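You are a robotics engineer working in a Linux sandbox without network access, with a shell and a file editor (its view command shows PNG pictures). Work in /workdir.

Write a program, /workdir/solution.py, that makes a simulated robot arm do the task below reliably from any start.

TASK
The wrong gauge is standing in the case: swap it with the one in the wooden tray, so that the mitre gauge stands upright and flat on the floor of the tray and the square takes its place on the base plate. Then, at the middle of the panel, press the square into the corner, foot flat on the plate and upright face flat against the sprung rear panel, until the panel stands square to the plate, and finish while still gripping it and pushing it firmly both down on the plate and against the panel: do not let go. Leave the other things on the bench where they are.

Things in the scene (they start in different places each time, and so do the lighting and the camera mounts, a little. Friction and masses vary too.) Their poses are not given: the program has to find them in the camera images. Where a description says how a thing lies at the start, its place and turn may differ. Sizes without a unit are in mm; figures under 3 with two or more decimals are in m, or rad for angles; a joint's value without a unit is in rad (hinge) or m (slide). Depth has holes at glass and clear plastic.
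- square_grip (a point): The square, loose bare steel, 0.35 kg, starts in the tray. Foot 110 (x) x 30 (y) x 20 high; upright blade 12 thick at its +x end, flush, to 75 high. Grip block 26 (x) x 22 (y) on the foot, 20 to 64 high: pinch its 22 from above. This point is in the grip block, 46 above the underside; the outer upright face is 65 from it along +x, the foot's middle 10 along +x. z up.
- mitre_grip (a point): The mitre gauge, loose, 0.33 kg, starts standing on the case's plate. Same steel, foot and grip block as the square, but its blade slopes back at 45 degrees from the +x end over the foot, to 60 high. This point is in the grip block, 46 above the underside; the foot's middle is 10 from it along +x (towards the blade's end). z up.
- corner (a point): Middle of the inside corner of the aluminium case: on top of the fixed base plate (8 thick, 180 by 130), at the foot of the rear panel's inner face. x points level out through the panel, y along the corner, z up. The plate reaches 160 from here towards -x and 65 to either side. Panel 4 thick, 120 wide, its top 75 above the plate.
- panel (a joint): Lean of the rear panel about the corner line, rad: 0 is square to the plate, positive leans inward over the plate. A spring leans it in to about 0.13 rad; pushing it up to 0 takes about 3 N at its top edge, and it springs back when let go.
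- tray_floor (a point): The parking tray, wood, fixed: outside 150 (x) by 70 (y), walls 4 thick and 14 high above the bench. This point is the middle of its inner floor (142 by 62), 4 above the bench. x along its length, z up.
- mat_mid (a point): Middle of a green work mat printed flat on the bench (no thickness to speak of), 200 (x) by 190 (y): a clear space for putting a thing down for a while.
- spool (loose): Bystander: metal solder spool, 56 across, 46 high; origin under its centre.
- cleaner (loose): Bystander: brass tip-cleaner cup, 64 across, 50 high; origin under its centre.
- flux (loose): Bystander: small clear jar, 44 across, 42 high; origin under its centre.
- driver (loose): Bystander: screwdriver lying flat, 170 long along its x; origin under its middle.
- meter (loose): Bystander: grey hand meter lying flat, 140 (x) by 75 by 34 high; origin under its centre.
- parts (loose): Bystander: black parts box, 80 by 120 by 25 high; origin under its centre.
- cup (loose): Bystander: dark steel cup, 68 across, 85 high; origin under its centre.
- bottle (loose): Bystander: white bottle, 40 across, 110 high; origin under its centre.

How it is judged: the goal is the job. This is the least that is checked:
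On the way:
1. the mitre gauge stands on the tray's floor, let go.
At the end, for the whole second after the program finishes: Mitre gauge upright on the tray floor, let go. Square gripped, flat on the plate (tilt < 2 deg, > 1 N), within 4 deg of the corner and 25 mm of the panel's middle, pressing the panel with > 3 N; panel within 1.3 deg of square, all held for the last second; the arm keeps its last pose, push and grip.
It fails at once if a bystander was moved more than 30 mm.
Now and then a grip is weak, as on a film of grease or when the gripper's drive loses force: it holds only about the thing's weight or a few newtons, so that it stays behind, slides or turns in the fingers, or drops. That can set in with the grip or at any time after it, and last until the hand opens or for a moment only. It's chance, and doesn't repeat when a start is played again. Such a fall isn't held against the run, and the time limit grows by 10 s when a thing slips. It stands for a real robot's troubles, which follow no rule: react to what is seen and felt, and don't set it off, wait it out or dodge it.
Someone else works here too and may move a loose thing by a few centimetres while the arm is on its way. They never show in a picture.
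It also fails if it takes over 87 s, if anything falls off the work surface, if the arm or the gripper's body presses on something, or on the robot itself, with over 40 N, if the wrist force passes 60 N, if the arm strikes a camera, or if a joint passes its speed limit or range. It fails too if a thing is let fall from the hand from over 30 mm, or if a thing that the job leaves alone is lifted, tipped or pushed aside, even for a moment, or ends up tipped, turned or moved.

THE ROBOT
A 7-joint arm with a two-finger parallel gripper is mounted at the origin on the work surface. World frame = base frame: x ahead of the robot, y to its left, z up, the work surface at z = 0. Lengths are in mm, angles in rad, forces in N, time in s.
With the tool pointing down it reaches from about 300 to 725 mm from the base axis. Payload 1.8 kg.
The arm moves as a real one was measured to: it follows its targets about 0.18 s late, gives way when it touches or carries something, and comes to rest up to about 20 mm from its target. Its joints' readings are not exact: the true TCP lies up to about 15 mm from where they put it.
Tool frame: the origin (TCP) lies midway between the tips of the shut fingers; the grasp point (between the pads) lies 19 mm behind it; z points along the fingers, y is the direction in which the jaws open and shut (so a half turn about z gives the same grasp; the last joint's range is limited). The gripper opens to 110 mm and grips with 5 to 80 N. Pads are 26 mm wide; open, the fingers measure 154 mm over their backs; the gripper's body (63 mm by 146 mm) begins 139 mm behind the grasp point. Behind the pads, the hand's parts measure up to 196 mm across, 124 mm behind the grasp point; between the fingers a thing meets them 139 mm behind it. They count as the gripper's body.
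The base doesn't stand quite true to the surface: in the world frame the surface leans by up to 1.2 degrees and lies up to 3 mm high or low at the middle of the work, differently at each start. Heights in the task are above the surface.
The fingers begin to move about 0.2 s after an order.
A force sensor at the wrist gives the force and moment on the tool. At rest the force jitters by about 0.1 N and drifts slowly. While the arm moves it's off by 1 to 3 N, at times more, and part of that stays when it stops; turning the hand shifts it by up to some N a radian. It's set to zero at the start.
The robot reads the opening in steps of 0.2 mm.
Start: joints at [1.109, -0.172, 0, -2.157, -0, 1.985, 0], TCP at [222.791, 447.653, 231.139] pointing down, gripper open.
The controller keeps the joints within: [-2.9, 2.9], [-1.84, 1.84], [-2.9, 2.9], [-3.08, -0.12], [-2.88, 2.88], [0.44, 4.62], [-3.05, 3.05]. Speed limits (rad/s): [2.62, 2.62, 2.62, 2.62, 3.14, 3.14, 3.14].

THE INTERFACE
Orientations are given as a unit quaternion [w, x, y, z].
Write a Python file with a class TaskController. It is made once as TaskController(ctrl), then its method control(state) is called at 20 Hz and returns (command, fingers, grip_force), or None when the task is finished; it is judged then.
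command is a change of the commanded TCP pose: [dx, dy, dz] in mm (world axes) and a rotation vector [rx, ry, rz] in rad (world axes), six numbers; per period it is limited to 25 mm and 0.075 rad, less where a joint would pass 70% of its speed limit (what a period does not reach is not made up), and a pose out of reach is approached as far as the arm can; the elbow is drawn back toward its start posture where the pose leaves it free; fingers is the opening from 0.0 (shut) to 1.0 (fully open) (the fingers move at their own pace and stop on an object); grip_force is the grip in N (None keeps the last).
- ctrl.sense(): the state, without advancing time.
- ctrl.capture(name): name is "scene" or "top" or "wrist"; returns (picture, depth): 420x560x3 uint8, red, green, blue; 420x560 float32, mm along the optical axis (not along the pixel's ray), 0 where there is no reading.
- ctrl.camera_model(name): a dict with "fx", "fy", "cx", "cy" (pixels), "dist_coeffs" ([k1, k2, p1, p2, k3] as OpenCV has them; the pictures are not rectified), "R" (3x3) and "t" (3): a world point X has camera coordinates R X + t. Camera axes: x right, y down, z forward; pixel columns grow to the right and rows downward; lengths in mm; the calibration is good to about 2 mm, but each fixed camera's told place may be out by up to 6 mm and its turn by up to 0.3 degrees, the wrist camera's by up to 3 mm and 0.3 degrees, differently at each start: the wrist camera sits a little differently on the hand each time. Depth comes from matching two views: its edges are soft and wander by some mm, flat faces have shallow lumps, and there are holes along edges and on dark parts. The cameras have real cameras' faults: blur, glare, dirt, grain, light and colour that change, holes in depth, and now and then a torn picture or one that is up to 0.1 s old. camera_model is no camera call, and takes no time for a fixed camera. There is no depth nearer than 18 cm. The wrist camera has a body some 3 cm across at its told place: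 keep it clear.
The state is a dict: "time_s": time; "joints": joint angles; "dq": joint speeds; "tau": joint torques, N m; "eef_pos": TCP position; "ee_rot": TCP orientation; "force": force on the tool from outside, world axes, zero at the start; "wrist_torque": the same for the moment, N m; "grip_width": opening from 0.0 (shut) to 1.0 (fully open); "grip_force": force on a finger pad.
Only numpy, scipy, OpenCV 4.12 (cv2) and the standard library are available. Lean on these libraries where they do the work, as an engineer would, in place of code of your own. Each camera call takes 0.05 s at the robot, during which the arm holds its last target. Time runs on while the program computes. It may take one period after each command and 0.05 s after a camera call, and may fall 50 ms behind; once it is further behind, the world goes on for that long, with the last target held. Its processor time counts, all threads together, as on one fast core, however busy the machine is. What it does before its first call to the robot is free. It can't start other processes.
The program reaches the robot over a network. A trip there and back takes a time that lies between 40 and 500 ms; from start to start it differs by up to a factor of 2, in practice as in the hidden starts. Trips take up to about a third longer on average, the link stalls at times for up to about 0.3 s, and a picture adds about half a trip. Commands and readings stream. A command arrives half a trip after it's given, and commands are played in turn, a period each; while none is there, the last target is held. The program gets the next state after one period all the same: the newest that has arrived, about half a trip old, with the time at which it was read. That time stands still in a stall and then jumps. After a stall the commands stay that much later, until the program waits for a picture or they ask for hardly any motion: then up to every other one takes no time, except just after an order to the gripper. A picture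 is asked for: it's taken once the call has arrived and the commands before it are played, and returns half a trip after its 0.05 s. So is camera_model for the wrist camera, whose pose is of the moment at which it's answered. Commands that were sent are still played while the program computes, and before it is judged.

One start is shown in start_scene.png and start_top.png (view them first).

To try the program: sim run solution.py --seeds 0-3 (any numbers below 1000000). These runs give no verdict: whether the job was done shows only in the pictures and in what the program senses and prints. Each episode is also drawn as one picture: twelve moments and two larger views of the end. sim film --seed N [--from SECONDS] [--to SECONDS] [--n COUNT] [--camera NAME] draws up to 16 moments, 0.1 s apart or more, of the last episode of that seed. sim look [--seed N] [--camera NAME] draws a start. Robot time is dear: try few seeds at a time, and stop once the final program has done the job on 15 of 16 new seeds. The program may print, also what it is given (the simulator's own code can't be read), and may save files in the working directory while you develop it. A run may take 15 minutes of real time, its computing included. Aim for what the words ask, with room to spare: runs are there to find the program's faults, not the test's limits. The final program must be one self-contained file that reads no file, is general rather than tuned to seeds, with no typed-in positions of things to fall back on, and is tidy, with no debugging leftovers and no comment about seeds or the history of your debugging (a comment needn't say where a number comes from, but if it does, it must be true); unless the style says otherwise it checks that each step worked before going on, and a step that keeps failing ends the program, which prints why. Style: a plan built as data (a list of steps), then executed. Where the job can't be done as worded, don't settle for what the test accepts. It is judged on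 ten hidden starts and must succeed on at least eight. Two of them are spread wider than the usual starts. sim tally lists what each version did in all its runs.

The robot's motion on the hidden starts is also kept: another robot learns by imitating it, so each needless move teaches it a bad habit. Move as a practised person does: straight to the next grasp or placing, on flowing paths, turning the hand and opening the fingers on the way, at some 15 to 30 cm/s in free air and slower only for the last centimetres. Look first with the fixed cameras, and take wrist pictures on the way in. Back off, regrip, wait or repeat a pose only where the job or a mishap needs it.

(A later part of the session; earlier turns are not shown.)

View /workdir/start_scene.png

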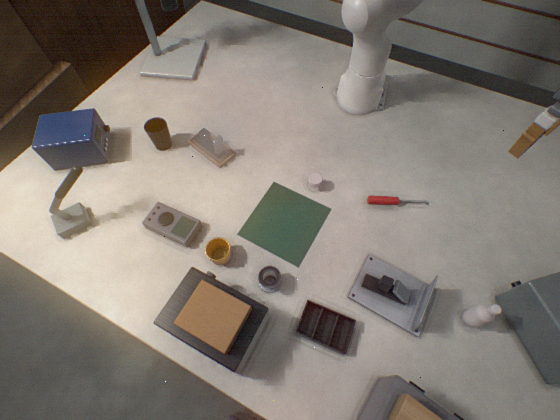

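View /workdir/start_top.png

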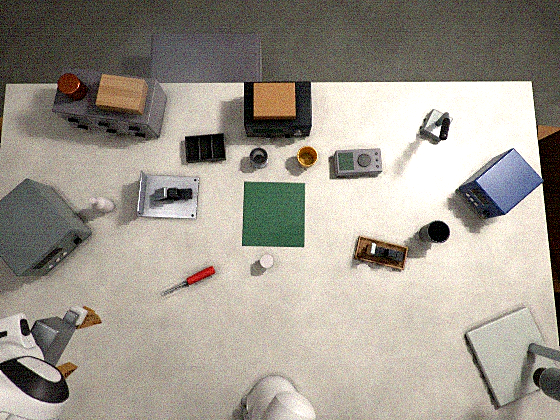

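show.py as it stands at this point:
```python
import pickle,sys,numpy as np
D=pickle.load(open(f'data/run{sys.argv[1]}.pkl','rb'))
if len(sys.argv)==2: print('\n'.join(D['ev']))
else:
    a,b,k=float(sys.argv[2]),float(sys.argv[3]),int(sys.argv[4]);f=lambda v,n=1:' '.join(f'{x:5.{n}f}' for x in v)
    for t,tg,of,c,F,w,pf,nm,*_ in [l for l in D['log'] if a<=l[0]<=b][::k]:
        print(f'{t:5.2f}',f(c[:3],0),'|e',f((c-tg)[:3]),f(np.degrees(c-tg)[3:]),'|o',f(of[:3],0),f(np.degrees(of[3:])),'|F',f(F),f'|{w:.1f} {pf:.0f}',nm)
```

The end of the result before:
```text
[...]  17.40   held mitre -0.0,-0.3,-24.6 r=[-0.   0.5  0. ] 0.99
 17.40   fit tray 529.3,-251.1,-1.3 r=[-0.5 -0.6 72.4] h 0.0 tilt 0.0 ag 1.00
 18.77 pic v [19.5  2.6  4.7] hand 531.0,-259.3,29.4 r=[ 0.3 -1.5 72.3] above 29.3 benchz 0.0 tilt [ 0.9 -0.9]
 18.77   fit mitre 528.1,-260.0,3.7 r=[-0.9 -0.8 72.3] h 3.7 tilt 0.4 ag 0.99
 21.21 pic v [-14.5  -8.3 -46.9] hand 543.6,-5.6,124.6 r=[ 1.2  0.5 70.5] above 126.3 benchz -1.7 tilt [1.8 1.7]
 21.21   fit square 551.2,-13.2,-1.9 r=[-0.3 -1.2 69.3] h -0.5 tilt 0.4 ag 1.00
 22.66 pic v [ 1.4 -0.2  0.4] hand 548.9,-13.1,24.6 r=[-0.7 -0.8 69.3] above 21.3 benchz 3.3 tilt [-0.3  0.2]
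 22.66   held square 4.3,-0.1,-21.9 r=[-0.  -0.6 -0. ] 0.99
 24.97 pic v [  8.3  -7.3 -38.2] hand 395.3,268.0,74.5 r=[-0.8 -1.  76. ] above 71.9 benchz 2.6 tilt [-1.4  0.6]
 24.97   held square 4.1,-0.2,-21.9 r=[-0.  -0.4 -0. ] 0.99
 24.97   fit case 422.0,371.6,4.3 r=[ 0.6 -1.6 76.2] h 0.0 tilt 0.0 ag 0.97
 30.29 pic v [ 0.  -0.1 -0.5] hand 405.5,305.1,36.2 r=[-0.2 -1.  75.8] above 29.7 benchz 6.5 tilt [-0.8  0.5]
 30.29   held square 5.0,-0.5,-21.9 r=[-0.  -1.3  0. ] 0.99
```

```bash
cd /workdir; python3 show.py 1 0 33 3; ls -t pics | head -2
```

```bash
cd /workdir; python3 show.py 2 20 33 2; cp pics/$(ls -t pics | grep '_1.png' | head -1) a.png
```

View /workdir/a.png

```text
 0.08   223   447   230 |e  -0.8   0.3   0.2   0.0  -0.0  -0.0 |o     0     0     0   0.0   0.0   0.0 |F  -0.1   0.1  -0.1 |110.0 0 pick/travel/follow
 1.10   223   447   230 |e -11.4   3.6   2.9  -0.0  -0.0  -0.6 |o     0     0     0   0.0   0.0   0.0 |F  -0.1  -0.1   0.1 |110.0 0 pick/travel/follow
 1.25   223   447   230 |e -34.4  10.9   8.8  -0.0  -0.1  -1.8 |o     0     0     0   0.0   0.0   0.0 |F  -0.4   0.1   0.3 |105.3 0 pick/travel/follow
 1.40   229   444   228 |e -63.0  18.8  16.1  -0.1   0.0  -3.4 |o     0     1    -0   0.0  -0.1   0.2 |F  -0.9   0.7   0.2 |77.6 0 pick/travel/follow
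 1.55   249   436   223 |e -78.9  22.9  20.2  -0.1   0.1  -4.2 |o     1     1    -0   0.0  -0.2   0.3 |F  -1.0   1.0   0.6 |76.2 0 pick/travel/follow
 1.70   280   424   213 |e -83.8  22.5  19.8   0.1   0.1  -4.6 |o     1     1    -0   0.0  -0.2   0.3 |F  -1.0  -0.4  -0.4 |75.9 0 pick/travel/follow
 1.85   314   411   202 |e -85.8  20.6  18.1   0.2   0.1  -4.7 |o     1     2     0  -0.0  -0.2   0.4 |F   0.5   0.4   2.1 |75.9 0 pick/travel/follow
 2.00   350   398   193 |e -85.9  19.3  18.1   0.0  -0.2  -4.6 |o     1     3     1  -0.0  -0.2   0.5 |F   0.0   0.2  -0.7 |75.9 0 pick/travel/follow
 2.15   387   385   185 |e -85.1  18.2  19.0  -0.3  -0.6  -4.4 |o     2     4     1  -0.0  -0.2   0.5 |F   0.4   1.4  -0.4 |75.9 0 pick/travel/follow
 2.31   425   373   176 |e -83.3  17.6  19.5  -0.6  -0.7  -4.2 |o     2     5     1   0.0  -0.1   0.6 |F   1.2   0.2   0.9 |75.9 0 pick/travel/follow
 2.45   458   364   168 |e -82.2  18.2  21.0  -0.6  -0.7  -4.1 |o     3     6     1   0.1  -0.1   0.6 |F  -0.1  -1.0   0.4 |75.9 0 pick/travel/follow
 2.60   495   354   159 |e -60.7  13.5  26.6  -0.3  -0.7  -3.0 |o     3     7     1   0.1  -0.0   0.6 |F  -0.4   0.7   0.6 |75.9 0 pick/travel/follow
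 2.75   530   345   148 |e -27.9   5.2  24.7  -0.1  -0.9  -1.6 |o     3     7     1   0.2   0.1   0.7 |F   1.0  -0.4   1.7 |75.9 0 pick/travel/glide
 2.90   552   337   134 |e  -5.7  -2.6  16.5  -0.4  -0.7  -0.8 |o     4     8     2   0.2   0.2   0.8 |F   1.1  -0.3  -0.0 |75.9 0 pick/travel/glide
 3.06   558   336   121 |e  -0.4  -4.0   8.9  -0.9  -0.1  -0.5 |o     4     9     2   0.5   0.3   0.9 |F   0.6  -0.6  -0.9 |75.9 0 pick/travel/glide
 3.38   555   343   112 |e  -4.5   4.7   4.3  -0.6   0.5  -1.0 |o     6     7     2   1.0   0.1   0.9 |F   0.1   0.1  -0.3 |75.9 0 pick/follow
 3.53   557   342   111 |e  -7.8   9.4  15.8   0.0   1.1  -3.6 |o     6     6     2   1.1   0.0   0.8 |F  -0.8   0.4   0.0 |75.9 0 pick/follow
 3.67   561   342   110 |e  -6.1  11.6  32.0   0.7   1.1  -4.2 |o     5     5     1   1.1   0.0   0.6 |F  -0.3   0.2   0.1 |75.9 0 pick/follow
 3.83   568   339   100 |e   0.1   9.4  42.7   1.1   0.7  -2.4 |o     3     4     1   0.8  -0.0   0.6 |F   0.3   0.2   0.4 |75.9 0 pick/follow
 3.98   570   336    82 |e   2.4   6.6  40.0   1.1   0.5  -1.2 |o     2     2     1   0.6  -0.1   0.8 |F  -0.0   0.4   0.0 |75.9 0 pick/follow
 4.13   569   334    59 |e   1.0   5.0  20.3   0.9   0.6  -0.9 |o     2     1     1   0.4  -0.3   1.0 |F   0.4   0.4  -0.2 |75.9 0 pick/hold/glide
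 4.28   567   333    41 |e  -0.9   4.1   2.2   0.5   0.6  -0.5 |o     3     1     2   0.3  -0.4   1.1 |F   0.2   0.3  -1.3 |75.9 0 pick/hold/glide
 4.43   567   333    35 |e  -1.5   3.5  -3.8   0.2   0.6  -0.2 |o     3    -1     3   0.2  -0.6   1.2 |F   0.1   0.1  -0.5 |75.9 0 pick/hold/glide
 4.58   568   332    36 |e  -0.1   2.8  -3.7   0.2   0.3   0.0 |o     3    -1     4   0.2  -0.6   1.1 |F   0.3   0.1   0.3 |75.9 0 pick/hold/glide
 4.73   569   331    36 |e   1.4   1.7  -3.3   0.1   0.2   0.1 |o     2    -2     5   0.2  -0.6   1.1 |F   0.3   0.2   0.2 |75.9 0 pick/hold/glide
 4.88   570   330    37 |e   2.1   1.3  -2.4   0.1   0.1   0.2 |o     2    -2     5   0.1  -0.7   1.0 |F   0.2   0.0  -0.0 |75.9 0 pick/hold/glide
 5.03   570   331    38 |e   2.4   1.6  -1.4   0.2   0.0   0.3 |o     2    -2     5   0.1  -0.7   1.0 |F   0.1   0.1   0.1 |75.9 0 pick/hold/glide
 5.18   571   331    38 |e   2.5   2.1  -0.7   0.2  -0.0   0.4 |o     2    -2     5   0.1  -0.7   1.0 |F   0.1   0.3   0.4 |40.6 0 pick/hold/glide
 5.48   571   331    38 |e   2.7   2.5  -3.9   0.2  -0.0   0.6 |o     0    -3     6   0.0  -0.6   0.7 |F   0.5   0.8  -0.2 |19.7 50 set_down/travel/follow
 5.63   571   331    38 |e   3.6   7.9 -18.9   0.2  -0.1   0.7 |o    -0    -3     6  -0.1  -0.6   0.5 |F   0.8   0.8  -0.6 |19.7 50 set_down/travel/follow
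 5.78   571   331    39 |e   7.2  28.3 -27.5   0.1  -0.2   1.1 |o    -1    -4     6  -0.1  -0.6   0.4 |F   0.1   0.5  -3.8 |19.7 50 set_down/travel/follow
 5.92   571   327    45 |e  14.3  60.6 -24.1   0.0  -0.5   1.5 |o    -2    -3     6  -0.2  -0.5   0.3 |F  -0.3   1.7  -4.3 |19.7 50 set_down/travel/follow
 6.08   570   310    57 |e  20.4  82.8 -14.4   0.0  -0.8   1.1 |o    -3    -1     8  -0.3  -0.3   0.4 |F   1.3   1.4  -2.1 |19.7 50 set_down/travel/follow
 6.23   564   275    64 |e  20.9  87.4  -9.4  -0.3  -0.3   0.7 |o    -4    -1     9  -0.3  -0.4   0.6 |F  -0.2   2.0  -2.5 |19.7 50 set_down/travel/follow
 6.38   555   234    68 |e  19.1  85.5  -7.5  -0.7   0.4   0.7 |o    -4    -1     9  -0.3  -0.4   0.7 |F  -0.7   0.8  -3.2 |19.7 50 set_down/travel/follow
 6.53   547   190    71 |e  17.1  79.9  -6.2  -0.9   0.7   0.7 |o    -5    -1     9  -0.2  -0.5   0.7 |F   0.3   0.1  -2.9 |19.7 50 set_down/travel/follow
 6.68   538   150    74 |e  15.4  78.9  -5.9  -0.8   0.7   0.8 |o    -5    -1    10  -0.1  -0.7   0.8 |F  -1.0  -1.2  -3.0 |19.7 50 set_down/travel/follow
 6.83   529   110    76 |e  13.1  76.2  -5.3  -0.7   0.7   0.9 |o    -5    -1    10  -0.1  -0.8   0.9 |F  -0.3   0.5  -5.0 |19.7 50 set_down/travel/follow
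 6.98   521    72    78 |e   8.8  60.4   2.5  -0.5   0.7   0.7 |o    -5    -1    10  -0.0  -0.9   0.9 |F  -0.4  -0.4  -3.1 |19.7 50 set_down/travel/follow
 7.13   513    36    81 |e   2.4  31.8  15.3  -0.1   0.7   0.2 |o    -4    -2    10  -0.0  -1.0   1.0 |F  -0.6   0.4  -1.7 |19.7 50 set_down/travel/follow
 7.28   508    10    78 |e  -3.0   6.1  19.0   0.1   0.5  -0.3 |o    -4    -2    10  -0.1  -1.1   1.0 |F   0.0  -2.7  -2.5 |19.7 50 set_down/travel/glide
 7.43   504     1    70 |e  -7.3  -3.3  17.2   0.1   0.3  -0.3 |o    -1    -0     8  -0.1  -1.2   1.1 |F   0.1  -0.9  -3.0 |19.7 50 set_down/travel/glide
 7.75   502     6    59 |e  -8.7   1.7   9.5   0.1  -0.0   0.4 |o     2    -0     8  -0.1  -1.2   1.0 |F  -0.5  -0.1  -2.9 |19.7 50 set_down/follow
 7.90   503     7    53 |e  -7.5   1.7   8.1   1.2   0.7   0.5 |o     5    -2     7   0.0  -1.1   0.8 |F   0.0   0.2  -3.2 |19.7 50 set_down/follow
 8.06   504     6    51 |e  -6.5   1.1  14.2   1.3   0.7   0.5 |o     8    -2     6   0.1  -1.1   0.7 |F  -0.6   0.5  -2.7 |19.7 50 set_down/follow
 8.19   508     6    49 |e  -2.6   1.4  15.3   1.1   0.1   0.9 |o     7    -2     6  -0.0  -0.9   0.4 |F   0.0   0.7  -2.6 |19.7 50 set_down/touch_down/glide
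 8.35   510     7    41 |e  -0.5   2.2  11.1   0.9  -0.1   1.0 |o     7    -3     6  -0.5  -1.0   0.0 |F  -0.1   0.3  -3.0 |19.7 50 set_down/touch_down/glide
 8.50   509     6    35 |e  -1.5   1.3   7.8   0.7   0.2   1.0 |o     8    -3     6  -0.6  -1.1  -0.2 |F  -0.2   1.0  -0.6 |19.7 50 set_down/touch_down/glide
 8.66   509     6    34 |e  -1.2   1.5   9.6   0.4   0.2   0.8 |o     8    -4     6  -0.6  -1.1  -0.4 |F  -1.8   0.4   1.6 |19.7 50 release/let_go/hold/glide
 8.80   509     6    34 |e  -1.2   1.5   9.6   0.4   0.2   0.8 |o     8    -4     6  -0.8  -1.1  -0.7 |F  -3.0   0.4   5.0 |19.7 50 release/let_go/hold/glide
 8.95   509     6    34 |e  -1.1   1.5   9.6   0.4   0.2   0.7 |o     9    -4     2  -0.9  -1.2  -0.9 |F  -0.9   0.3  -0.1 |22.9 0 release/hold/glide
 9.26   514     4    30 |e   3.9  -0.6  -2.3  -0.0  -0.6  -0.1 |o     6    -4     1  -0.9  -0.9  -0.8 |F   0.3   0.3   0.1 |75.7 0 pick/travel/follow
 9.41   514     4    27 |e   3.2  -0.6 -26.3  -0.1  -0.4  -0.1 |o     5    -3    -0  -0.9  -0.8  -0.8 |F   0.1   0.3  -0.3 |75.9 0 pick/travel/follow
 9.56   514     5    28 |e   2.7   3.1 -54.4  -0.1  -0.5  -0.2 |o     5    -4    -1  -0.8  -0.7  -0.8 |F   0.3   0.4  -0.5 |75.9 0 pick/travel/follow
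 9.71   515     5    39 |e  -1.3  19.8 -56.8  -0.1  -0.6  -1.1 |o     3    -4    -1  -0.8  -0.5  -0.8 |F   0.2   0.5  -0.9 |75.9 0 pick/travel/follow
 9.86   517     3    66 |e  -9.5  50.0 -36.0  -0.2  -0.6  -3.1 |o     2    -3    -1  -0.8  -0.4  -0.8 |F   0.6   0.6   0.8 |75.9 0 pick/travel/follow
10.01   521   -10    89 |e -17.0  73.8 -17.6  -0.3  -1.1  -5.4 |o     1    -3    -1  -0.8  -0.3  -0.7 |F   0.0   1.7   1.5 |75.9 0 pick/travel/follow
10.16   527   -41   100 |e -22.6  80.5 -12.1  -0.5  -1.4  -6.0 |o     0    -2    -0  -0.8  -0.1  -0.5 |F  -0.5   0.9   1.2 |75.9 0 pick/travel/follow
10.31   532   -82   106 |e -28.3  76.6 -10.5  -1.0  -1.3  -6.0 |o     1    -2    -0  -0.7   0.1  -0.3 |F   1.4  -1.2   0.4 |75.9 0 pick/travel/follow
10.46   540  -122   112 |e -31.6  72.7  -9.9  -1.5  -1.0  -5.8 |o     1    -1    -1  -0.6   0.1  -0.2 |F   0.2  -0.4   0.7 |75.9 0 pick/travel/follow
10.61   551  -159   117 |e -32.3  73.4 -10.2  -1.6  -0.8  -5.7 |o     2    -0    -1  -0.4   0.2  -0.1 |F   0.9  -0.1  -0.3 |75.9 0 pick/travel/follow
10.76   562  -193   121 |e -32.2  75.9 -11.0  -1.6  -0.6  -5.6 |o     3     0    -1  -0.3   0.3   0.0 |F  -0.6   0.9  -0.9 |75.9 0 pick/travel/follow
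10.91   574  -227   126 |e -31.5  76.3 -10.8  -1.4  -0.3  -5.4 |o     4     0    -1  -0.1   0.3   0.1 |F   0.6   1.0   0.9 |75.9 0 pick/travel/follow
11.06   585  -264   131 |e -27.1  61.8  -2.3  -1.3  -0.1  -4.5 |o     5     1    -1   0.0   0.3   0.2 |F  -1.5   0.2   0.9 |75.9 0 pick/travel/follow
11.21   595  -299   135 |e -18.9  33.3  12.5  -1.2   0.2  -2.9 |o     6     2    -1   0.1   0.2   0.3 |F   0.3  -0.6   1.3 |75.9 0 pick/travel/follow
11.36   604  -324   133 |e -10.2   8.4  15.9  -1.1   0.3  -1.6 |o     7     2    -0   0.3   0.2   0.4 |F   0.8  -0.7   1.1 |75.9 0 pick/travel/glide
11.51   610  -333   121 |e  -4.3  -0.7  10.2  -1.0   0.6  -0.9 |o     9     2     0   0.6   0.0   0.7 |F   0.6  -1.3  -0.7 |75.9 0 pick/travel/glide
11.82   615  -327   106 |e   0.8   6.4  -1.0   0.1   1.0   0.3 |o     9     0     2   0.8  -0.5   0.9 |F   0.5   0.5  -0.2 |75.9 0 pick/follow
11.97   614  -327   105 |e   2.4  12.5   7.1   1.2   1.0   2.6 |o     9    -2     3   0.7  -0.9   0.9 |F   0.6  -0.1   0.1 |75.9 0 pick/follow
12.12   614  -331   106 |e   3.3  14.3  24.4   1.9   0.8   3.9 |o     9    -2     4   0.7  -1.1   1.0 |F   0.4   0.9  -0.3 |75.9 0 pick/follow
12.27   615  -339   103 |e   5.4   7.0  41.4   1.5   0.1   3.5 |o     8    -0     3   0.6  -1.1   0.8 |F   0.4   0.6   0.5 |75.9 0 pick/follow
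12.42   616  -345    89 |e   6.0   1.2  42.8   1.1  -0.4   2.5 |o     6     1     5   0.5  -0.9   0.4 |F  -0.2  -0.7   1.7 |75.9 0 pick/follow
12.57   614  -346    67 |e   4.5   0.9  23.6   1.0  -0.3   1.9 |o     5     0     5   0.2  -0.8  -0.1 |F   0.4   0.1   0.3 |75.9 0 pick/hold/glide
12.71   613  -343    49 |e   3.2   3.3   5.8   1.0  -0.0   1.4 |o     5     0     5   0.1  -0.8  -0.2 |F  -0.1  -0.3   0.0 |75.9 0 pick/hold/glide
12.87   613  -342    42 |e   3.1   4.8  -0.7   1.1  -0.0   0.9 |o     5     0     5   0.1  -0.8  -0.2 |F   0.0   0.5  -0.5 |72.9 0 pick/hold/glide
13.18   613  -343    42 |e   3.2   3.9  -1.9   1.1  -0.1   0.7 |o     4    -1     6  -0.2  -0.8  -0.4 |F  -2.8   0.5   1.7 |19.9 50 set_down/travel/follow
13.38   613  -343    42 |e   3.2   3.0 -13.7   1.1  -0.1   0.7 |o     3    -3     6  -0.7  -0.7  -0.7 |F  -0.1   0.6   0.3 |19.9 50 set_down/travel/follow
13.53   613  -343    42 |e   3.4  -1.3 -39.2   0.8  -0.0   0.5 |o     2    -4     7  -0.9  -0.7  -0.8 |F   0.0   0.6  -2.7 |19.9 50 set_down/travel/follow
13.68   614  -346    48 |e   4.6 -12.8 -66.5   0.2  -0.1   0.4 |o     1    -3     7  -0.8  -0.7  -0.8 |F   0.5  -0.4  -4.4 |19.9 50 set_down/travel/follow
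13.83   615  -346    68 |e   7.3 -29.1 -62.0  -0.3  -0.6   0.4 |o    -1    -3     6  -0.7  -0.5  -0.8 |F   1.2  -0.9  -5.0 |19.9 50 set_down/travel/follow
13.98   614  -337   102 |e   7.6 -53.2 -31.1  -0.2  -0.7   0.6 |o    -1    -3     6  -0.7  -0.4  -0.8 |F  -0.1   0.2  -1.4 |19.9 50 set_down/travel/follow
14.13   615  -322   129 |e  10.3 -77.8  -3.8  -0.2  -0.9   0.7 |o    -2    -3     6  -0.7  -0.3  -0.8 |F   0.3  -1.2  -0.2 |19.9 50 set_down/travel/follow
14.28   614  -294   136 |e  11.9 -89.5   2.9  -0.1  -0.6   0.8 |o    -3    -3     6  -0.8  -0.1  -0.7 |F   0.4  -1.4  -0.4 |19.9 50 set_down/travel/follow
14.43   610  -250   132 |e   9.9 -85.7   0.1   0.3   0.6   0.9 |o    -4    -3     6  -0.8  -0.1  -0.7 |F   0.6   0.2  -2.7 |19.9 50 set_down/travel/follow
14.58   607  -203   127 |e   9.0 -78.6  -1.4   0.4   1.1   1.0 |o    -5    -3     6  -0.9  -0.2  -0.7 |F  -0.2   1.6  -3.2 |19.9 50 set_down/travel/follow
14.73   604  -162   126 |e   7.5 -77.2  -0.2   0.4   1.2   1.1 |o    -5    -3     7  -1.0  -0.3  -0.7 |F  -0.5   0.6  -2.5 |19.9 50 set_down/travel/follow
14.88   600  -123   125 |e   5.4 -77.5   1.6   0.3   1.2   1.1 |o    -5    -4     7  -1.1  -0.5  -0.8 |F   0.8   0.1  -1.1 |19.9 50 set_down/travel/follow
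15.03   596   -85   124 |e   3.3 -79.0   2.7   0.2   1.2   1.1 |o    -5    -4     8  -1.1  -0.6  -0.8 |F   0.5  -1.1  -2.4 |19.9 50 set_down/travel/follow
15.18   592   -45   121 |e   1.7 -79.5   3.1   0.0   1.1   1.0 |o    -5    -4     8  -1.2  -0.7  -0.8 |F  -0.1  -0.2  -3.6 |19.9 50 set_down/travel/follow
15.33   589    -5   119 |e   0.4 -79.0   3.3  -0.1   1.1   1.0 |o    -4    -4     8  -1.2  -0.8  -0.8 |F   0.3  -0.2  -3.0 |19.9 50 set_down/travel/follow
15.48   586    35   116 |e  -0.7 -78.6   3.5  -0.2   1.0   1.0 |o    -4    -4     8  -1.2  -0.9  -0.8 |F   0.0  -0.4  -2.0 |19.9 50 set_down/travel/follow
15.63   582    74   115 |e  -2.2 -78.9   4.6  -0.4   0.9   1.0 |o    -3    -4     8  -1.2  -1.0  -0.8 |F  -0.3   0.1  -3.1 |19.9 50 set_down/travel/follow
15.79   577   113   115 |e  -5.1 -79.8   7.6  -0.5   0.7   1.1 |o    -2    -3     8  -1.2  -1.1  -0.8 |F   0.4   1.2  -3.2 |19.9 50 set_down/travel/follow
15.93   572   144   115 |e  -8.3 -88.3   9.6  -0.7   0.5   1.1 |o    -1    -3     8  -1.1  -1.1  -0.8 |F   0.5   0.2  -1.7 |19.9 50 set_down/travel/follow
16.08   566   180   112 |e -11.8 -92.4   9.3  -0.9   0.4   1.1 |o     1    -3     7  -1.1  -1.1  -0.8 |F  -0.9  -1.3  -3.6 |19.9 50 set_down/travel/follow
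16.23   564   219   108 |e -12.4 -91.1   8.9  -0.9   0.2   1.1 |o     2    -3     7  -1.0  -1.1  -0.8 |F  -0.4   1.1  -2.9 |19.9 50 set_down/travel/follow
16.39   564   261   105 |e -10.8 -72.4  13.7  -0.7  -0.1   0.9 |o     3    -3     7  -0.9  -1.1  -0.8 |F   0.6   0.9  -2.4 |19.9 50 set_down/travel/follow
16.53   566   298   101 |e  -9.2 -42.3  21.0  -0.3  -0.6   0.6 |o     5    -3     7  -0.9  -1.0  -0.8 |F  -0.6   0.9  -3.0 |19.9 50 set_down/travel/follow
16.68   565   328    94 |e  -9.4 -12.3  20.1   0.0  -0.6   0.4 |o     6    -3     7  -0.9  -0.9  -0.9 |F   0.3   1.8  -1.3 |19.9 50 set_down/travel/glide
16.83   564   340    82 |e -10.6  -0.5  14.5  -0.0  -0.1   0.3 |o     9    -4     7  -0.9  -0.9  -1.0 |F   0.1   1.8  -3.7 |19.9 50 set_down/travel/glide
17.18   572   332    67 |e  -2.9  -7.9   3.5  -0.6   0.5  -0.5 |o    11    -0     7  -0.6  -1.1  -0.8 |F   0.7   0.2  -3.1 |19.9 50 set_down/follow
17.32   574   332    65 |e  -0.9  -7.6  15.4  -0.4   0.5  -0.3 |o    11     3     8  -0.4  -1.3  -0.5 |F   0.1  -0.3  -3.1 |19.9 50 set_down/follow
17.48   575   336    63 |e   0.3  -4.6  23.1  -0.3   0.2  -0.1 |o    11     4     8  -0.2  -1.2  -0.5 |F   0.4  -0.1  -1.9 |19.9 50 set_down/follow
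17.62   576   340    55 |e   1.3  -0.5  18.7  -0.2  -0.1   0.1 |o    11     3     8  -0.2  -1.2  -0.6 |F  -0.2   0.5  -1.9 |19.9 50 set_down/touch_down/glide
17.77   576   341    44 |e   1.6   1.0  10.2  -0.2  -0.1   0.3 |o    10     3     8  -0.2  -1.1  -0.7 |F  -0.3   0.2  -3.1 |19.9 50 set_down/touch_down/glide
17.93   576   340    37 |e   1.9   0.1   7.1  -0.4  -0.1   0.2 |o     9     3     8   0.0  -1.1  -0.7 |F  -1.1  -0.3  -1.9 |19.9 50 set_down/touch_down/glide
18.07   578   340    37 |e   3.2  -0.2   9.2  -0.4  -0.2   0.2 |o     9     3     8   0.1  -1.0  -0.7 |F  -1.3  -0.0   2.2 |19.9 50 release/let_go/hold/glide
18.23   578   340    37 |e   3.1  -0.2   9.1  -0.5  -0.3   0.2 |o     9     3     8   0.3  -0.9  -0.8 |F  -2.2  -0.9   5.0 |19.9 50 release/let_go/hold/glide
18.38   578   340    37 |e   3.1  -0.2   9.1  -0.5  -0.3   0.0 |o     7     3     4   0.4  -0.9  -0.8 |F  -1.9  -0.9   5.2 |19.9 50 release/hold/glide
18.75   581   340    33 |e   6.4   0.2  -2.0  -0.2  -0.6  -0.5 |o     4     3     2   0.5  -0.5  -0.5 |F   0.2  -0.1   0.2 |75.9 0 pick/travel/follow
18.89   580   341    32 |e   5.9   0.6 -24.4  -0.1  -0.5  -0.5 |o     2     3     1   0.5  -0.4  -0.4 |F   0.1  -0.1  -0.0 |75.9 0 pick/travel/follow
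19.06   580   343    33 |e   5.9   6.5 -51.0   0.1  -0.5  -0.5 |o     1     2     1   0.5  -0.3  -0.2 |F  -0.1  -0.0  -1.2 |75.9 0 pick/travel/follow
19.20   581   344    44 |e  10.3  26.0 -53.0   0.4  -0.9  -0.3 |o    -1     0    -0   0.3  -0.1   0.0 |F  -0.2   0.0  -1.4 |75.9 0 pick/travel/follow
19.35   580   340    69 |e  15.9  56.2 -33.6   0.3  -1.1   0.1 |o    -2     0     0   0.3   0.1   0.2 |F  -0.3   0.7  -0.2 |75.9 0 pick/travel/follow
19.50   580   327    92 |e  23.0  81.6 -16.6   0.2  -1.3   0.7 |o    -3     1     0   0.3   0.2   0.3 |F   0.5   1.9   1.7 |75.9 0 pick/travel/follow
19.65   576   297   100 |e  26.6  89.9 -13.8   0.0  -1.1   1.1 |o    -5     1     0   0.3   0.4   0.4 |F  -0.6   0.5   0.8 |75.9 0 pick/travel/follow
19.80   568   254   103 |e  26.2  85.3 -16.7  -0.4  -0.3   1.2 |o    -6     1     1   0.3   0.4   0.5 |F   2.0  -1.2  -0.1 |75.9 0 pick/travel/follow
19.95   559   211   107 |e  24.1  80.6 -17.7  -0.7   0.3   1.2 |o    -7     2     1   0.4   0.3   0.5 |F   0.4  -0.2  -0.3 |75.9 0 pick/travel/follow
20.10   549   171   114 |e  21.5  79.2 -16.6  -0.7   0.5   1.3 |o    -7     2     2   0.5   0.2   0.5 |F  -0.4   0.7  -0.7 |75.9 0 pick/travel/follow
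20.25   539   132   121 |e  19.5  79.1 -15.1  -0.7   0.4   1.3 |o    -8     2     2   0.6   0.1   0.6 |F   0.8   1.0   0.3 |75.9 0 pick/travel/follow
20.40   531    94   127 |e  17.0  72.2 -12.1  -0.5   0.3   1.2 |o    -8     3     2   0.6   0.1   0.6 |F  -0.5  -0.3  -0.4 |75.9 0 pick/travel/follow
20.55   523    56   133 |e  12.5  51.2   1.2  -0.2   0.1   0.8 |o    -8     3     3   0.7   0.0   0.6 |F  -0.1  -0.5   0.3 |75.9 0 pick/travel/follow
20.70   516    23   137 |e   6.0  21.9  13.2   0.1  -0.0   0.1 |o    -9     3     3   0.7  -0.0   0.7 |F   1.1  -1.0   1.2 |75.9 0 pick/travel/glide
20.85   507     4   134 |e  -3.0   3.2  16.2   0.2   0.5  -0.3 |o    -8     3     3   0.6  -0.1   0.7 |F  -0.4  -1.7   0.4 |75.9 0 pick/travel/glide
21.00   501     1   126 |e  -8.9  -0.1  14.8   0.2   0.9  -0.3 |o    -4     3     2   0.5  -0.4   0.9 |F   0.1   0.4  -0.2 |75.9 0 pick/travel/glide
21.31   501     4   116 |e  -8.3   2.6   9.2   0.3   0.3  -0.0 |o    -1     2     2   0.5  -0.5   0.8 |F   0.0   0.1  -0.0 |75.9 0 pick/follow
21.46   503     4   113 |e  -5.4   2.2  20.2   1.1   0.8  -0.2 |o     2     1     1   0.4  -0.6   0.8 |F  -0.1   0.4   0.2 |75.9 0 pick/follow
21.62   505     4   109 |e  -1.8   1.7  36.4   1.5   0.8  -0.4 |o     3    -0     0   0.4  -0.6   0.8 |F  -0.2  -0.3   0.9 |75.9 0 pick/follow
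21.76   508     6    97 |e   1.3   3.5  44.7   1.5   0.1  -0.2 |o     3    -1     0   0.1  -0.4   0.7 |F   0.4  -0.1   1.3 |75.9 0 pick/follow
21.92   507     7    76 |e   0.2   5.5  38.4   1.2  -0.0   0.1 |o     3    -2     1  -0.1  -0.4   0.7 |F  -0.7   0.2   0.4 |75.9 0 pick/follow
22.06   506     6    56 |e  -1.2   4.4  21.8   0.9   0.2   0.2 |o     3    -3     1  -0.3  -0.4   0.7 |F   0.6  -0.3  -0.2 |75.9 0 pick/hold/glide
22.21   505     4    40 |e  -1.7   2.0   5.0   0.6   0.4   0.3 |o     3    -4     1  -0.5  -0.5   0.6 |F   0.5   0.2  -0.8 |75.9 0 pick/hold/glide
22.35   505     2    33 |e  -1.8   0.6  -1.8   0.4   0.5   0.5 |o     4    -4     2  -0.6  -0.7   0.4 |F   0.1  -0.1  -0.3 |75.9 0 pick/hold/glide
22.51   506     2    33 |e  -1.1   0.1  -2.0   0.3   0.4   0.6 |o     4    -3     2  -0.6  -0.8   0.2 |F   0.1  -0.0   0.5 |75.9 0 pick/hold/glide
22.67   507     2    33 |e   0.0   0.0  -1.7   0.2   0.2   0.7 |o     4    -3     3  -0.6  -0.8   0.1 |F   0.2   0.0   0.1 |75.9 0 pick/hold/glide
22.81   507     2    33 |e   0.4   0.1  -1.7   0.2   0.2   0.8 |o     4    -3     3  -0.6  -0.8   0.1 |F   0.3   0.3   0.2 |74.4 0 pick/hold/glide
22.96   507     2    33 |e   0.4   0.1  -1.7   0.2   0.2   0.8 |o     4    -3     3  -0.6  -0.8   0.1 |F   0.1   0.3   0.0 |23.9 0 pick/hold/glide
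23.28   508     2    33 |e   0.4   0.9  -8.8   0.2   0.1   0.8 |o     4    -3     4  -0.8  -0.9  -0.4 |F  -0.1   0.4  -0.1 |19.9 50 set_down/travel/follow
23.43   508     2    33 |e  -1.7   8.7 -27.0   0.2   0.1   0.1 |o     3    -3     4  -0.8  -0.9  -0.6 |F  -0.1   0.4  -1.0 |19.9 50 set_down/travel/follow
23.58   508     1    34 |e  -7.9  33.8 -39.0   0.1  -0.2  -1.9 |o     3    -3     4  -0.8  -0.9  -0.7 |F  -0.5   0.6  -3.6 |19.9 50 set_down/travel/follow
23.73   510    -5    44 |e -16.2  63.3 -41.7   0.1  -0.5  -4.7 |o     2    -2     5  -0.8  -0.7  -0.7 |F  -1.4   1.1  -4.2 |19.9 50 set_down/travel/follow
23.88   516   -25    62 |e -20.4  77.9 -35.6   0.0  -0.7  -6.2 |o     1    -0     6  -0.7  -0.7  -0.6 |F  -0.1   2.4  -3.0 |19.9 50 set_down/travel/follow
24.03   524   -60    79 |e -21.9  78.1 -30.8  -0.1  -0.9  -6.7 |o     1     0     7  -0.7  -0.6  -0.5 |F   1.1   0.8  -2.7 |19.9 50 set_down/travel/follow
24.18   530   -99    96 |e -25.4  75.1 -25.9  -0.2  -1.0  -6.8 |o     2     1     7  -0.7  -0.5  -0.4 |F  -0.2  -0.4  -1.4 |19.9 50 set_down/travel/follow
24.33   537  -135   111 |e -28.4  75.1 -19.1  -0.4  -1.1  -6.7 |o     2     1     6  -0.6  -0.4  -0.2 |F   0.4  -2.1  -2.3 |19.9 50 set_down/travel/follow
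24.48   546  -170   123 |e -30.1  77.0  -7.9  -0.8  -0.9  -6.6 |o     4     1     6  -0.5  -0.3  -0.1 |F   1.2   0.3  -2.7 |19.9 50 set_down/travel/follow
24.63   556  -205   131 |e -30.3  78.4   0.7  -1.0  -0.8  -6.4 |o     5     1     6  -0.4  -0.2   0.0 |F  -0.9   0.5  -3.6 |19.9 50 set_down/travel/follow
24.78   567  -241   133 |e -29.2  76.9   3.7  -1.0  -0.6  -6.1 |o     6     1     5  -0.2  -0.2   0.1 |F   1.0   0.9  -3.8 |19.9 50 set_down/travel/follow
24.93   577  -278   131 |e -24.5  60.8  11.5  -0.9  -0.3  -4.9 |o     6     2     5  -0.1  -0.2   0.1 |F   0.6   0.3  -2.9 |19.9 50 set_down/travel/follow
25.07   586  -311   128 |e -17.4  34.8  31.5  -0.9   0.1  -3.3 |o     7     2     5   0.0  -0.2   0.2 |F   0.9  -0.9  -1.7 |19.9 50 set_down/travel/follow
25.23   594  -338   118 |e  -9.7   9.7  34.3  -1.1   0.2  -1.8 |o     8     3     6   0.2  -0.2   0.3 |F   0.8  -1.8  -1.1 |19.9 50 set_down/travel/follow
25.38   595  -344    97 |e  -8.5   3.2  19.7  -0.6   1.2  -1.1 |o    10     2     7   0.4  -0.5   0.6 |F  -0.4   0.1  -3.4 |19.9 50 set_down/travel/glide
25.53   597  -342    79 |e  -6.6   5.2   7.5  -0.2   1.7  -0.6 |o    12     1     7   0.4  -1.0   0.7 |F   0.4  -0.1  -4.6 |19.9 50 set_down/travel/glide
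25.69   601  -341    71 |e  -2.9   6.7   5.7  -0.0   1.5  -0.2 |o    13    -2     9   0.4  -1.5   0.8 |F   0.7   0.6  -3.5 |19.9 50 set_down/travel/glide
25.99   605  -346    68 |e   1.5   1.8   8.4  -0.1   0.7  -0.0 |o    12    -2     9   0.5  -1.6   0.8 |F   0.0  -0.1  -2.6 |19.9 50 set_down/follow
26.14   605  -348    67 |e   1.3   0.2  18.8  -0.0   0.7  -0.0 |o    12    -2     8   0.5  -1.8   0.8 |F   0.1  -0.2  -3.0 |19.9 50 set_down/follow
26.29   607  -349    64 |e   3.3  -0.8  19.7  -0.1   0.3  -0.0 |o    11    -1     8   0.5  -1.8   0.8 |F   0.5   0.2  -2.3 |19.9 50 set_down/touch_down/glide
26.45   609  -350    54 |e   4.7  -1.5  12.6  -0.1  -0.0   0.0 |o     9    -1     8   0.5  -1.7   0.8 |F  -0.0   0.3  -3.3 |19.9 50 set_down/touch_down/glide
26.59   607  -349    45 |e   3.6  -0.8   7.1   0.1   0.1   0.0 |o     8    -1     8   0.5  -1.8   0.8 |F  -0.1   0.8  -4.0 |19.9 50 set_down/touch_down/glide
26.74   607  -348    42 |e   3.0  -0.1   6.9   0.2   0.1  -0.0 |o     7    -1     8   0.4  -1.8   0.8 |F   0.4   0.3  -1.5 |19.9 50 set_down/touch_down/glide
26.80   607  -348    42 |e   4.9  -6.6   7.1   0.2   0.0  -0.0 |o     7    -1     8   0.3  -1.7   0.8 |F  -1.0   0.8   0.9 |19.9 50 press/glide
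27.04   607  -348    41 |e   6.7 -13.1   7.2   0.3  -0.0  -0.1 |o     7    -1     8   0.2  -1.7   0.9 |F  -1.5   1.3   3.3 |19.9 50 press/glide
27.19   607  -348    41 |e   8.5 -19.4   7.4   0.3  -0.1  -0.1 |o     7    -1     8   0.1  -1.7   0.9 |F  -1.5  -0.6   3.4 |19.9 50 press/glide
27.34   607  -348    41 |e  10.3 -25.6   7.6   0.1  -0.5  -0.1 |o     7    -1     8   0.1  -1.5   0.9 |F  -0.7  -2.8   3.1 |19.9 50 press/glide
27.48   607  -346    42 |e  12.7 -30.5   8.2  -0.1  -1.0   0.1 |o     7    -1     8   0.2  -1.1   0.8 |F  -0.2  -3.7   2.7 |19.9 50 press/glide
27.64   608  -341    42 |e  14.6 -27.6   8.1  -0.1  -1.3   0.6 |o     7    -1     8   0.2  -0.7   0.6 |F   1.1  -3.5   1.9 |19.9 50 press/press_with/glide
27.79   608  -333    42 |e  15.4 -23.0   7.7   0.2  -1.3   1.1 |o     7    -1     8   0.1  -0.3   0.2 |F   0.6  -3.4   2.8 |19.9 50 press/press_with/glide
27.94   607  -328    41 |e  15.5 -20.4   7.4   0.2  -1.1   1.4 |o     7    -1     8  -0.0  -0.0  -0.2 |F   1.2  -3.7   2.0 |19.9 50 press/press_with/glide
28.09   607  -326    41 |e  15.8 -21.6   7.4   0.1  -1.0   1.2 |o     7    -1     8   0.0   0.2  -0.6 |F   1.4  -4.4   2.2 |19.9 50 press/press_with/glide
28.24   606  -325    42 |e  16.1 -23.3   7.5  -0.2  -0.8   0.9 |o     7    -1     8   0.1   0.5  -0.7 |F   1.1  -5.0   2.2 |19.9 50 press/press_with/glide
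28.35   605  -325    42 |e  16.2 -23.9   7.6  -0.3  -0.7   0.6 |o     7    -1     8   0.2   0.6  -0.8 |F   1.0  -5.3   2.2 |19.9 50 press/press_with/glide
28.54   605  -323    42 |e  16.4 -24.4   7.5  -0.5  -0.5   0.2 |o     7    -1     8   0.4   0.7  -0.8 |F   0.7  -6.2   1.8 |19.9 50 press/press_with/glide
28.68   605  -323    42 |e  17.2 -26.2   7.7  -0.6  -0.4   0.1 |o     7    -1     8   0.6   0.8  -0.8 |F   1.3  -6.1   1.6 |19.9 50 press/press_with/glide
28.84   604  -323    42 |e  18.0 -27.9   7.8  -0.6  -0.4   0.1 |o     7    -1     8   0.8   1.0  -0.9 |F   1.5  -6.9   1.7 |19.9 50 press/press_with/glide
28.99   604  -323    42 |e  18.7 -29.5   8.0  -0.6  -0.4   0.1 |o     7    -1     8   0.9   1.1  -0.9 |F   1.8  -7.4   1.4 |19.9 50 press/press_with/glide
29.14   604  -323    42 |e  19.3 -30.8   8.3  -0.7  -0.4   0.1 |o     7    -1     8   1.2   1.2  -0.9 |F   2.0  -8.0   1.2 |19.9 50 press/press_with/glide
29.29   604  -322    42 |e  19.8 -32.1   8.6  -0.7  -0.4   0.0 |o     7    -1     8   1.4   1.3  -0.9 |F   2.1  -8.5   1.2 |19.9 50 press/press_with/glide
29.44   604  -322    42 |e  20.4 -33.2   8.9  -0.7  -0.4   0.0 |o     7    -1     8   1.5   1.4  -0.9 |F   2.2  -8.8   1.3 |19.9 50 press/press_with/glide
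29.59   604  -322    42 |e  20.9 -34.1   9.1  -0.7  -0.4   0.0 |o     7    -1     8   1.7   1.5  -1.0 |F   2.3  -9.2   1.6 |19.9 50 press/press_with/glide
29.74   604  -322    42 |e  21.5 -35.1   9.2  -0.7  -0.4   0.1 |o     7    -1     8   1.9   1.6  -1.0 |F   2.1  -9.3   1.6 |19.9 50 press/press_with/glide
29.89   604  -322    42 |e  22.1 -35.8  11.1  -0.7  -0.4   0.1 |o     7    -1     8   2.1   1.7  -1.0 |F   2.1  -9.7   2.0 |19.9 50 press/press_with/glide
30.04   604  -322    42 |e  22.7 -36.5  13.7  -0.7  -0.4   0.1 |o     7    -1     8   2.3   1.8  -1.0 |F   2.3  -9.7   1.9 |19.9 50 press/press_with/glide
30.19   604  -322    42 |e  23.2 -37.1  16.4  -0.7  -0.4   0.1 |o     7    -1     8   2.5   1.9  -1.0 |F   2.2 -10.0   2.3 |19.9 50 press/press_with/glide
30.34   604  -322    42 |e  23.6 -37.7  18.8  -0.7  -0.4   0.0 |o     7    -1     8   2.7   2.1  -1.0 |F   2.8 -10.0   2.9 |19.9 50 press/press_with/glide
30.49   604  -322    42 |e  23.8 -38.2  20.9  -0.6  -0.4   0.0 |o     7    -1     8   2.9   2.2  -1.0 |F   3.6 -10.5   3.0 |19.9 50 press/press_with/glide
30.64   604  -322    42 |e  23.7 -38.6  23.0  -0.6  -0.4  -0.0 |o     7    -1     8   3.0   2.3  -1.0 |F   4.0 -10.8   3.7 |19.9 50 press/press_with/glide
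30.78   604  -322    42 |e  23.6 -39.0  25.0  -0.5  -0.4  -0.0 |o     7    -1     8   3.2   2.4  -1.0 |F   4.5 -10.9   4.1 |19.9 50 press/press_with/glide
30.95   604  -322    41 |e  23.2 -39.2  26.8  -0.5  -0.4  -0.1 |o     7    -1     8   3.3   2.5  -1.0 |F   5.0 -11.3   4.6 |19.9 50 press/press_with/glide
31.08   604  -322    41 |e  22.8 -39.3  28.3  -0.4  -0.4  -0.1 |o     7    -1     8   3.4   2.7  -1.0 |F   5.3 -11.4   5.4 |19.9 50 press/press_with/glide
31.25   604  -322    41 |e  22.3 -39.4  29.6  -0.4  -0.4  -0.1 |o     7    -1     8   3.4   2.8  -0.9 |F   5.6 -11.7   6.5 |19.9 50 press/press_with/glide
31.39   604  -322    41 |e  21.6 -39.3  30.5  -0.4  -0.4  -0.1 |o     7    -1     8   3.4   2.9  -0.9 |F   5.7 -12.1   7.3 |19.9 50 press/press_with/glide
31.54   604  -322    41 |e  21.0 -39.2  31.2  -0.4  -0.4  -0.1 |o     7    -1     8   3.4   3.0  -0.9 |F   6.1 -12.5   8.0 |19.9 50 press/press_with/glide
31.69   604  -322    41 |e  20.6 -39.0  31.5  -0.4  -0.4  -0.1 |o     7    -1     8   3.4   3.2  -0.8 |F   5.2 -12.6   8.5 |19.9 50 confirm/hold/glide
31.85   604  -322    41 |e  20.8 -39.1  31.3  -0.4  -0.4  -0.1 |o     7    -1     8   3.4   3.3  -0.8 |F   4.2 -12.1   9.9 |19.9 50 confirm/hold/glide
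film_26_2.png
film_26_1.png
```

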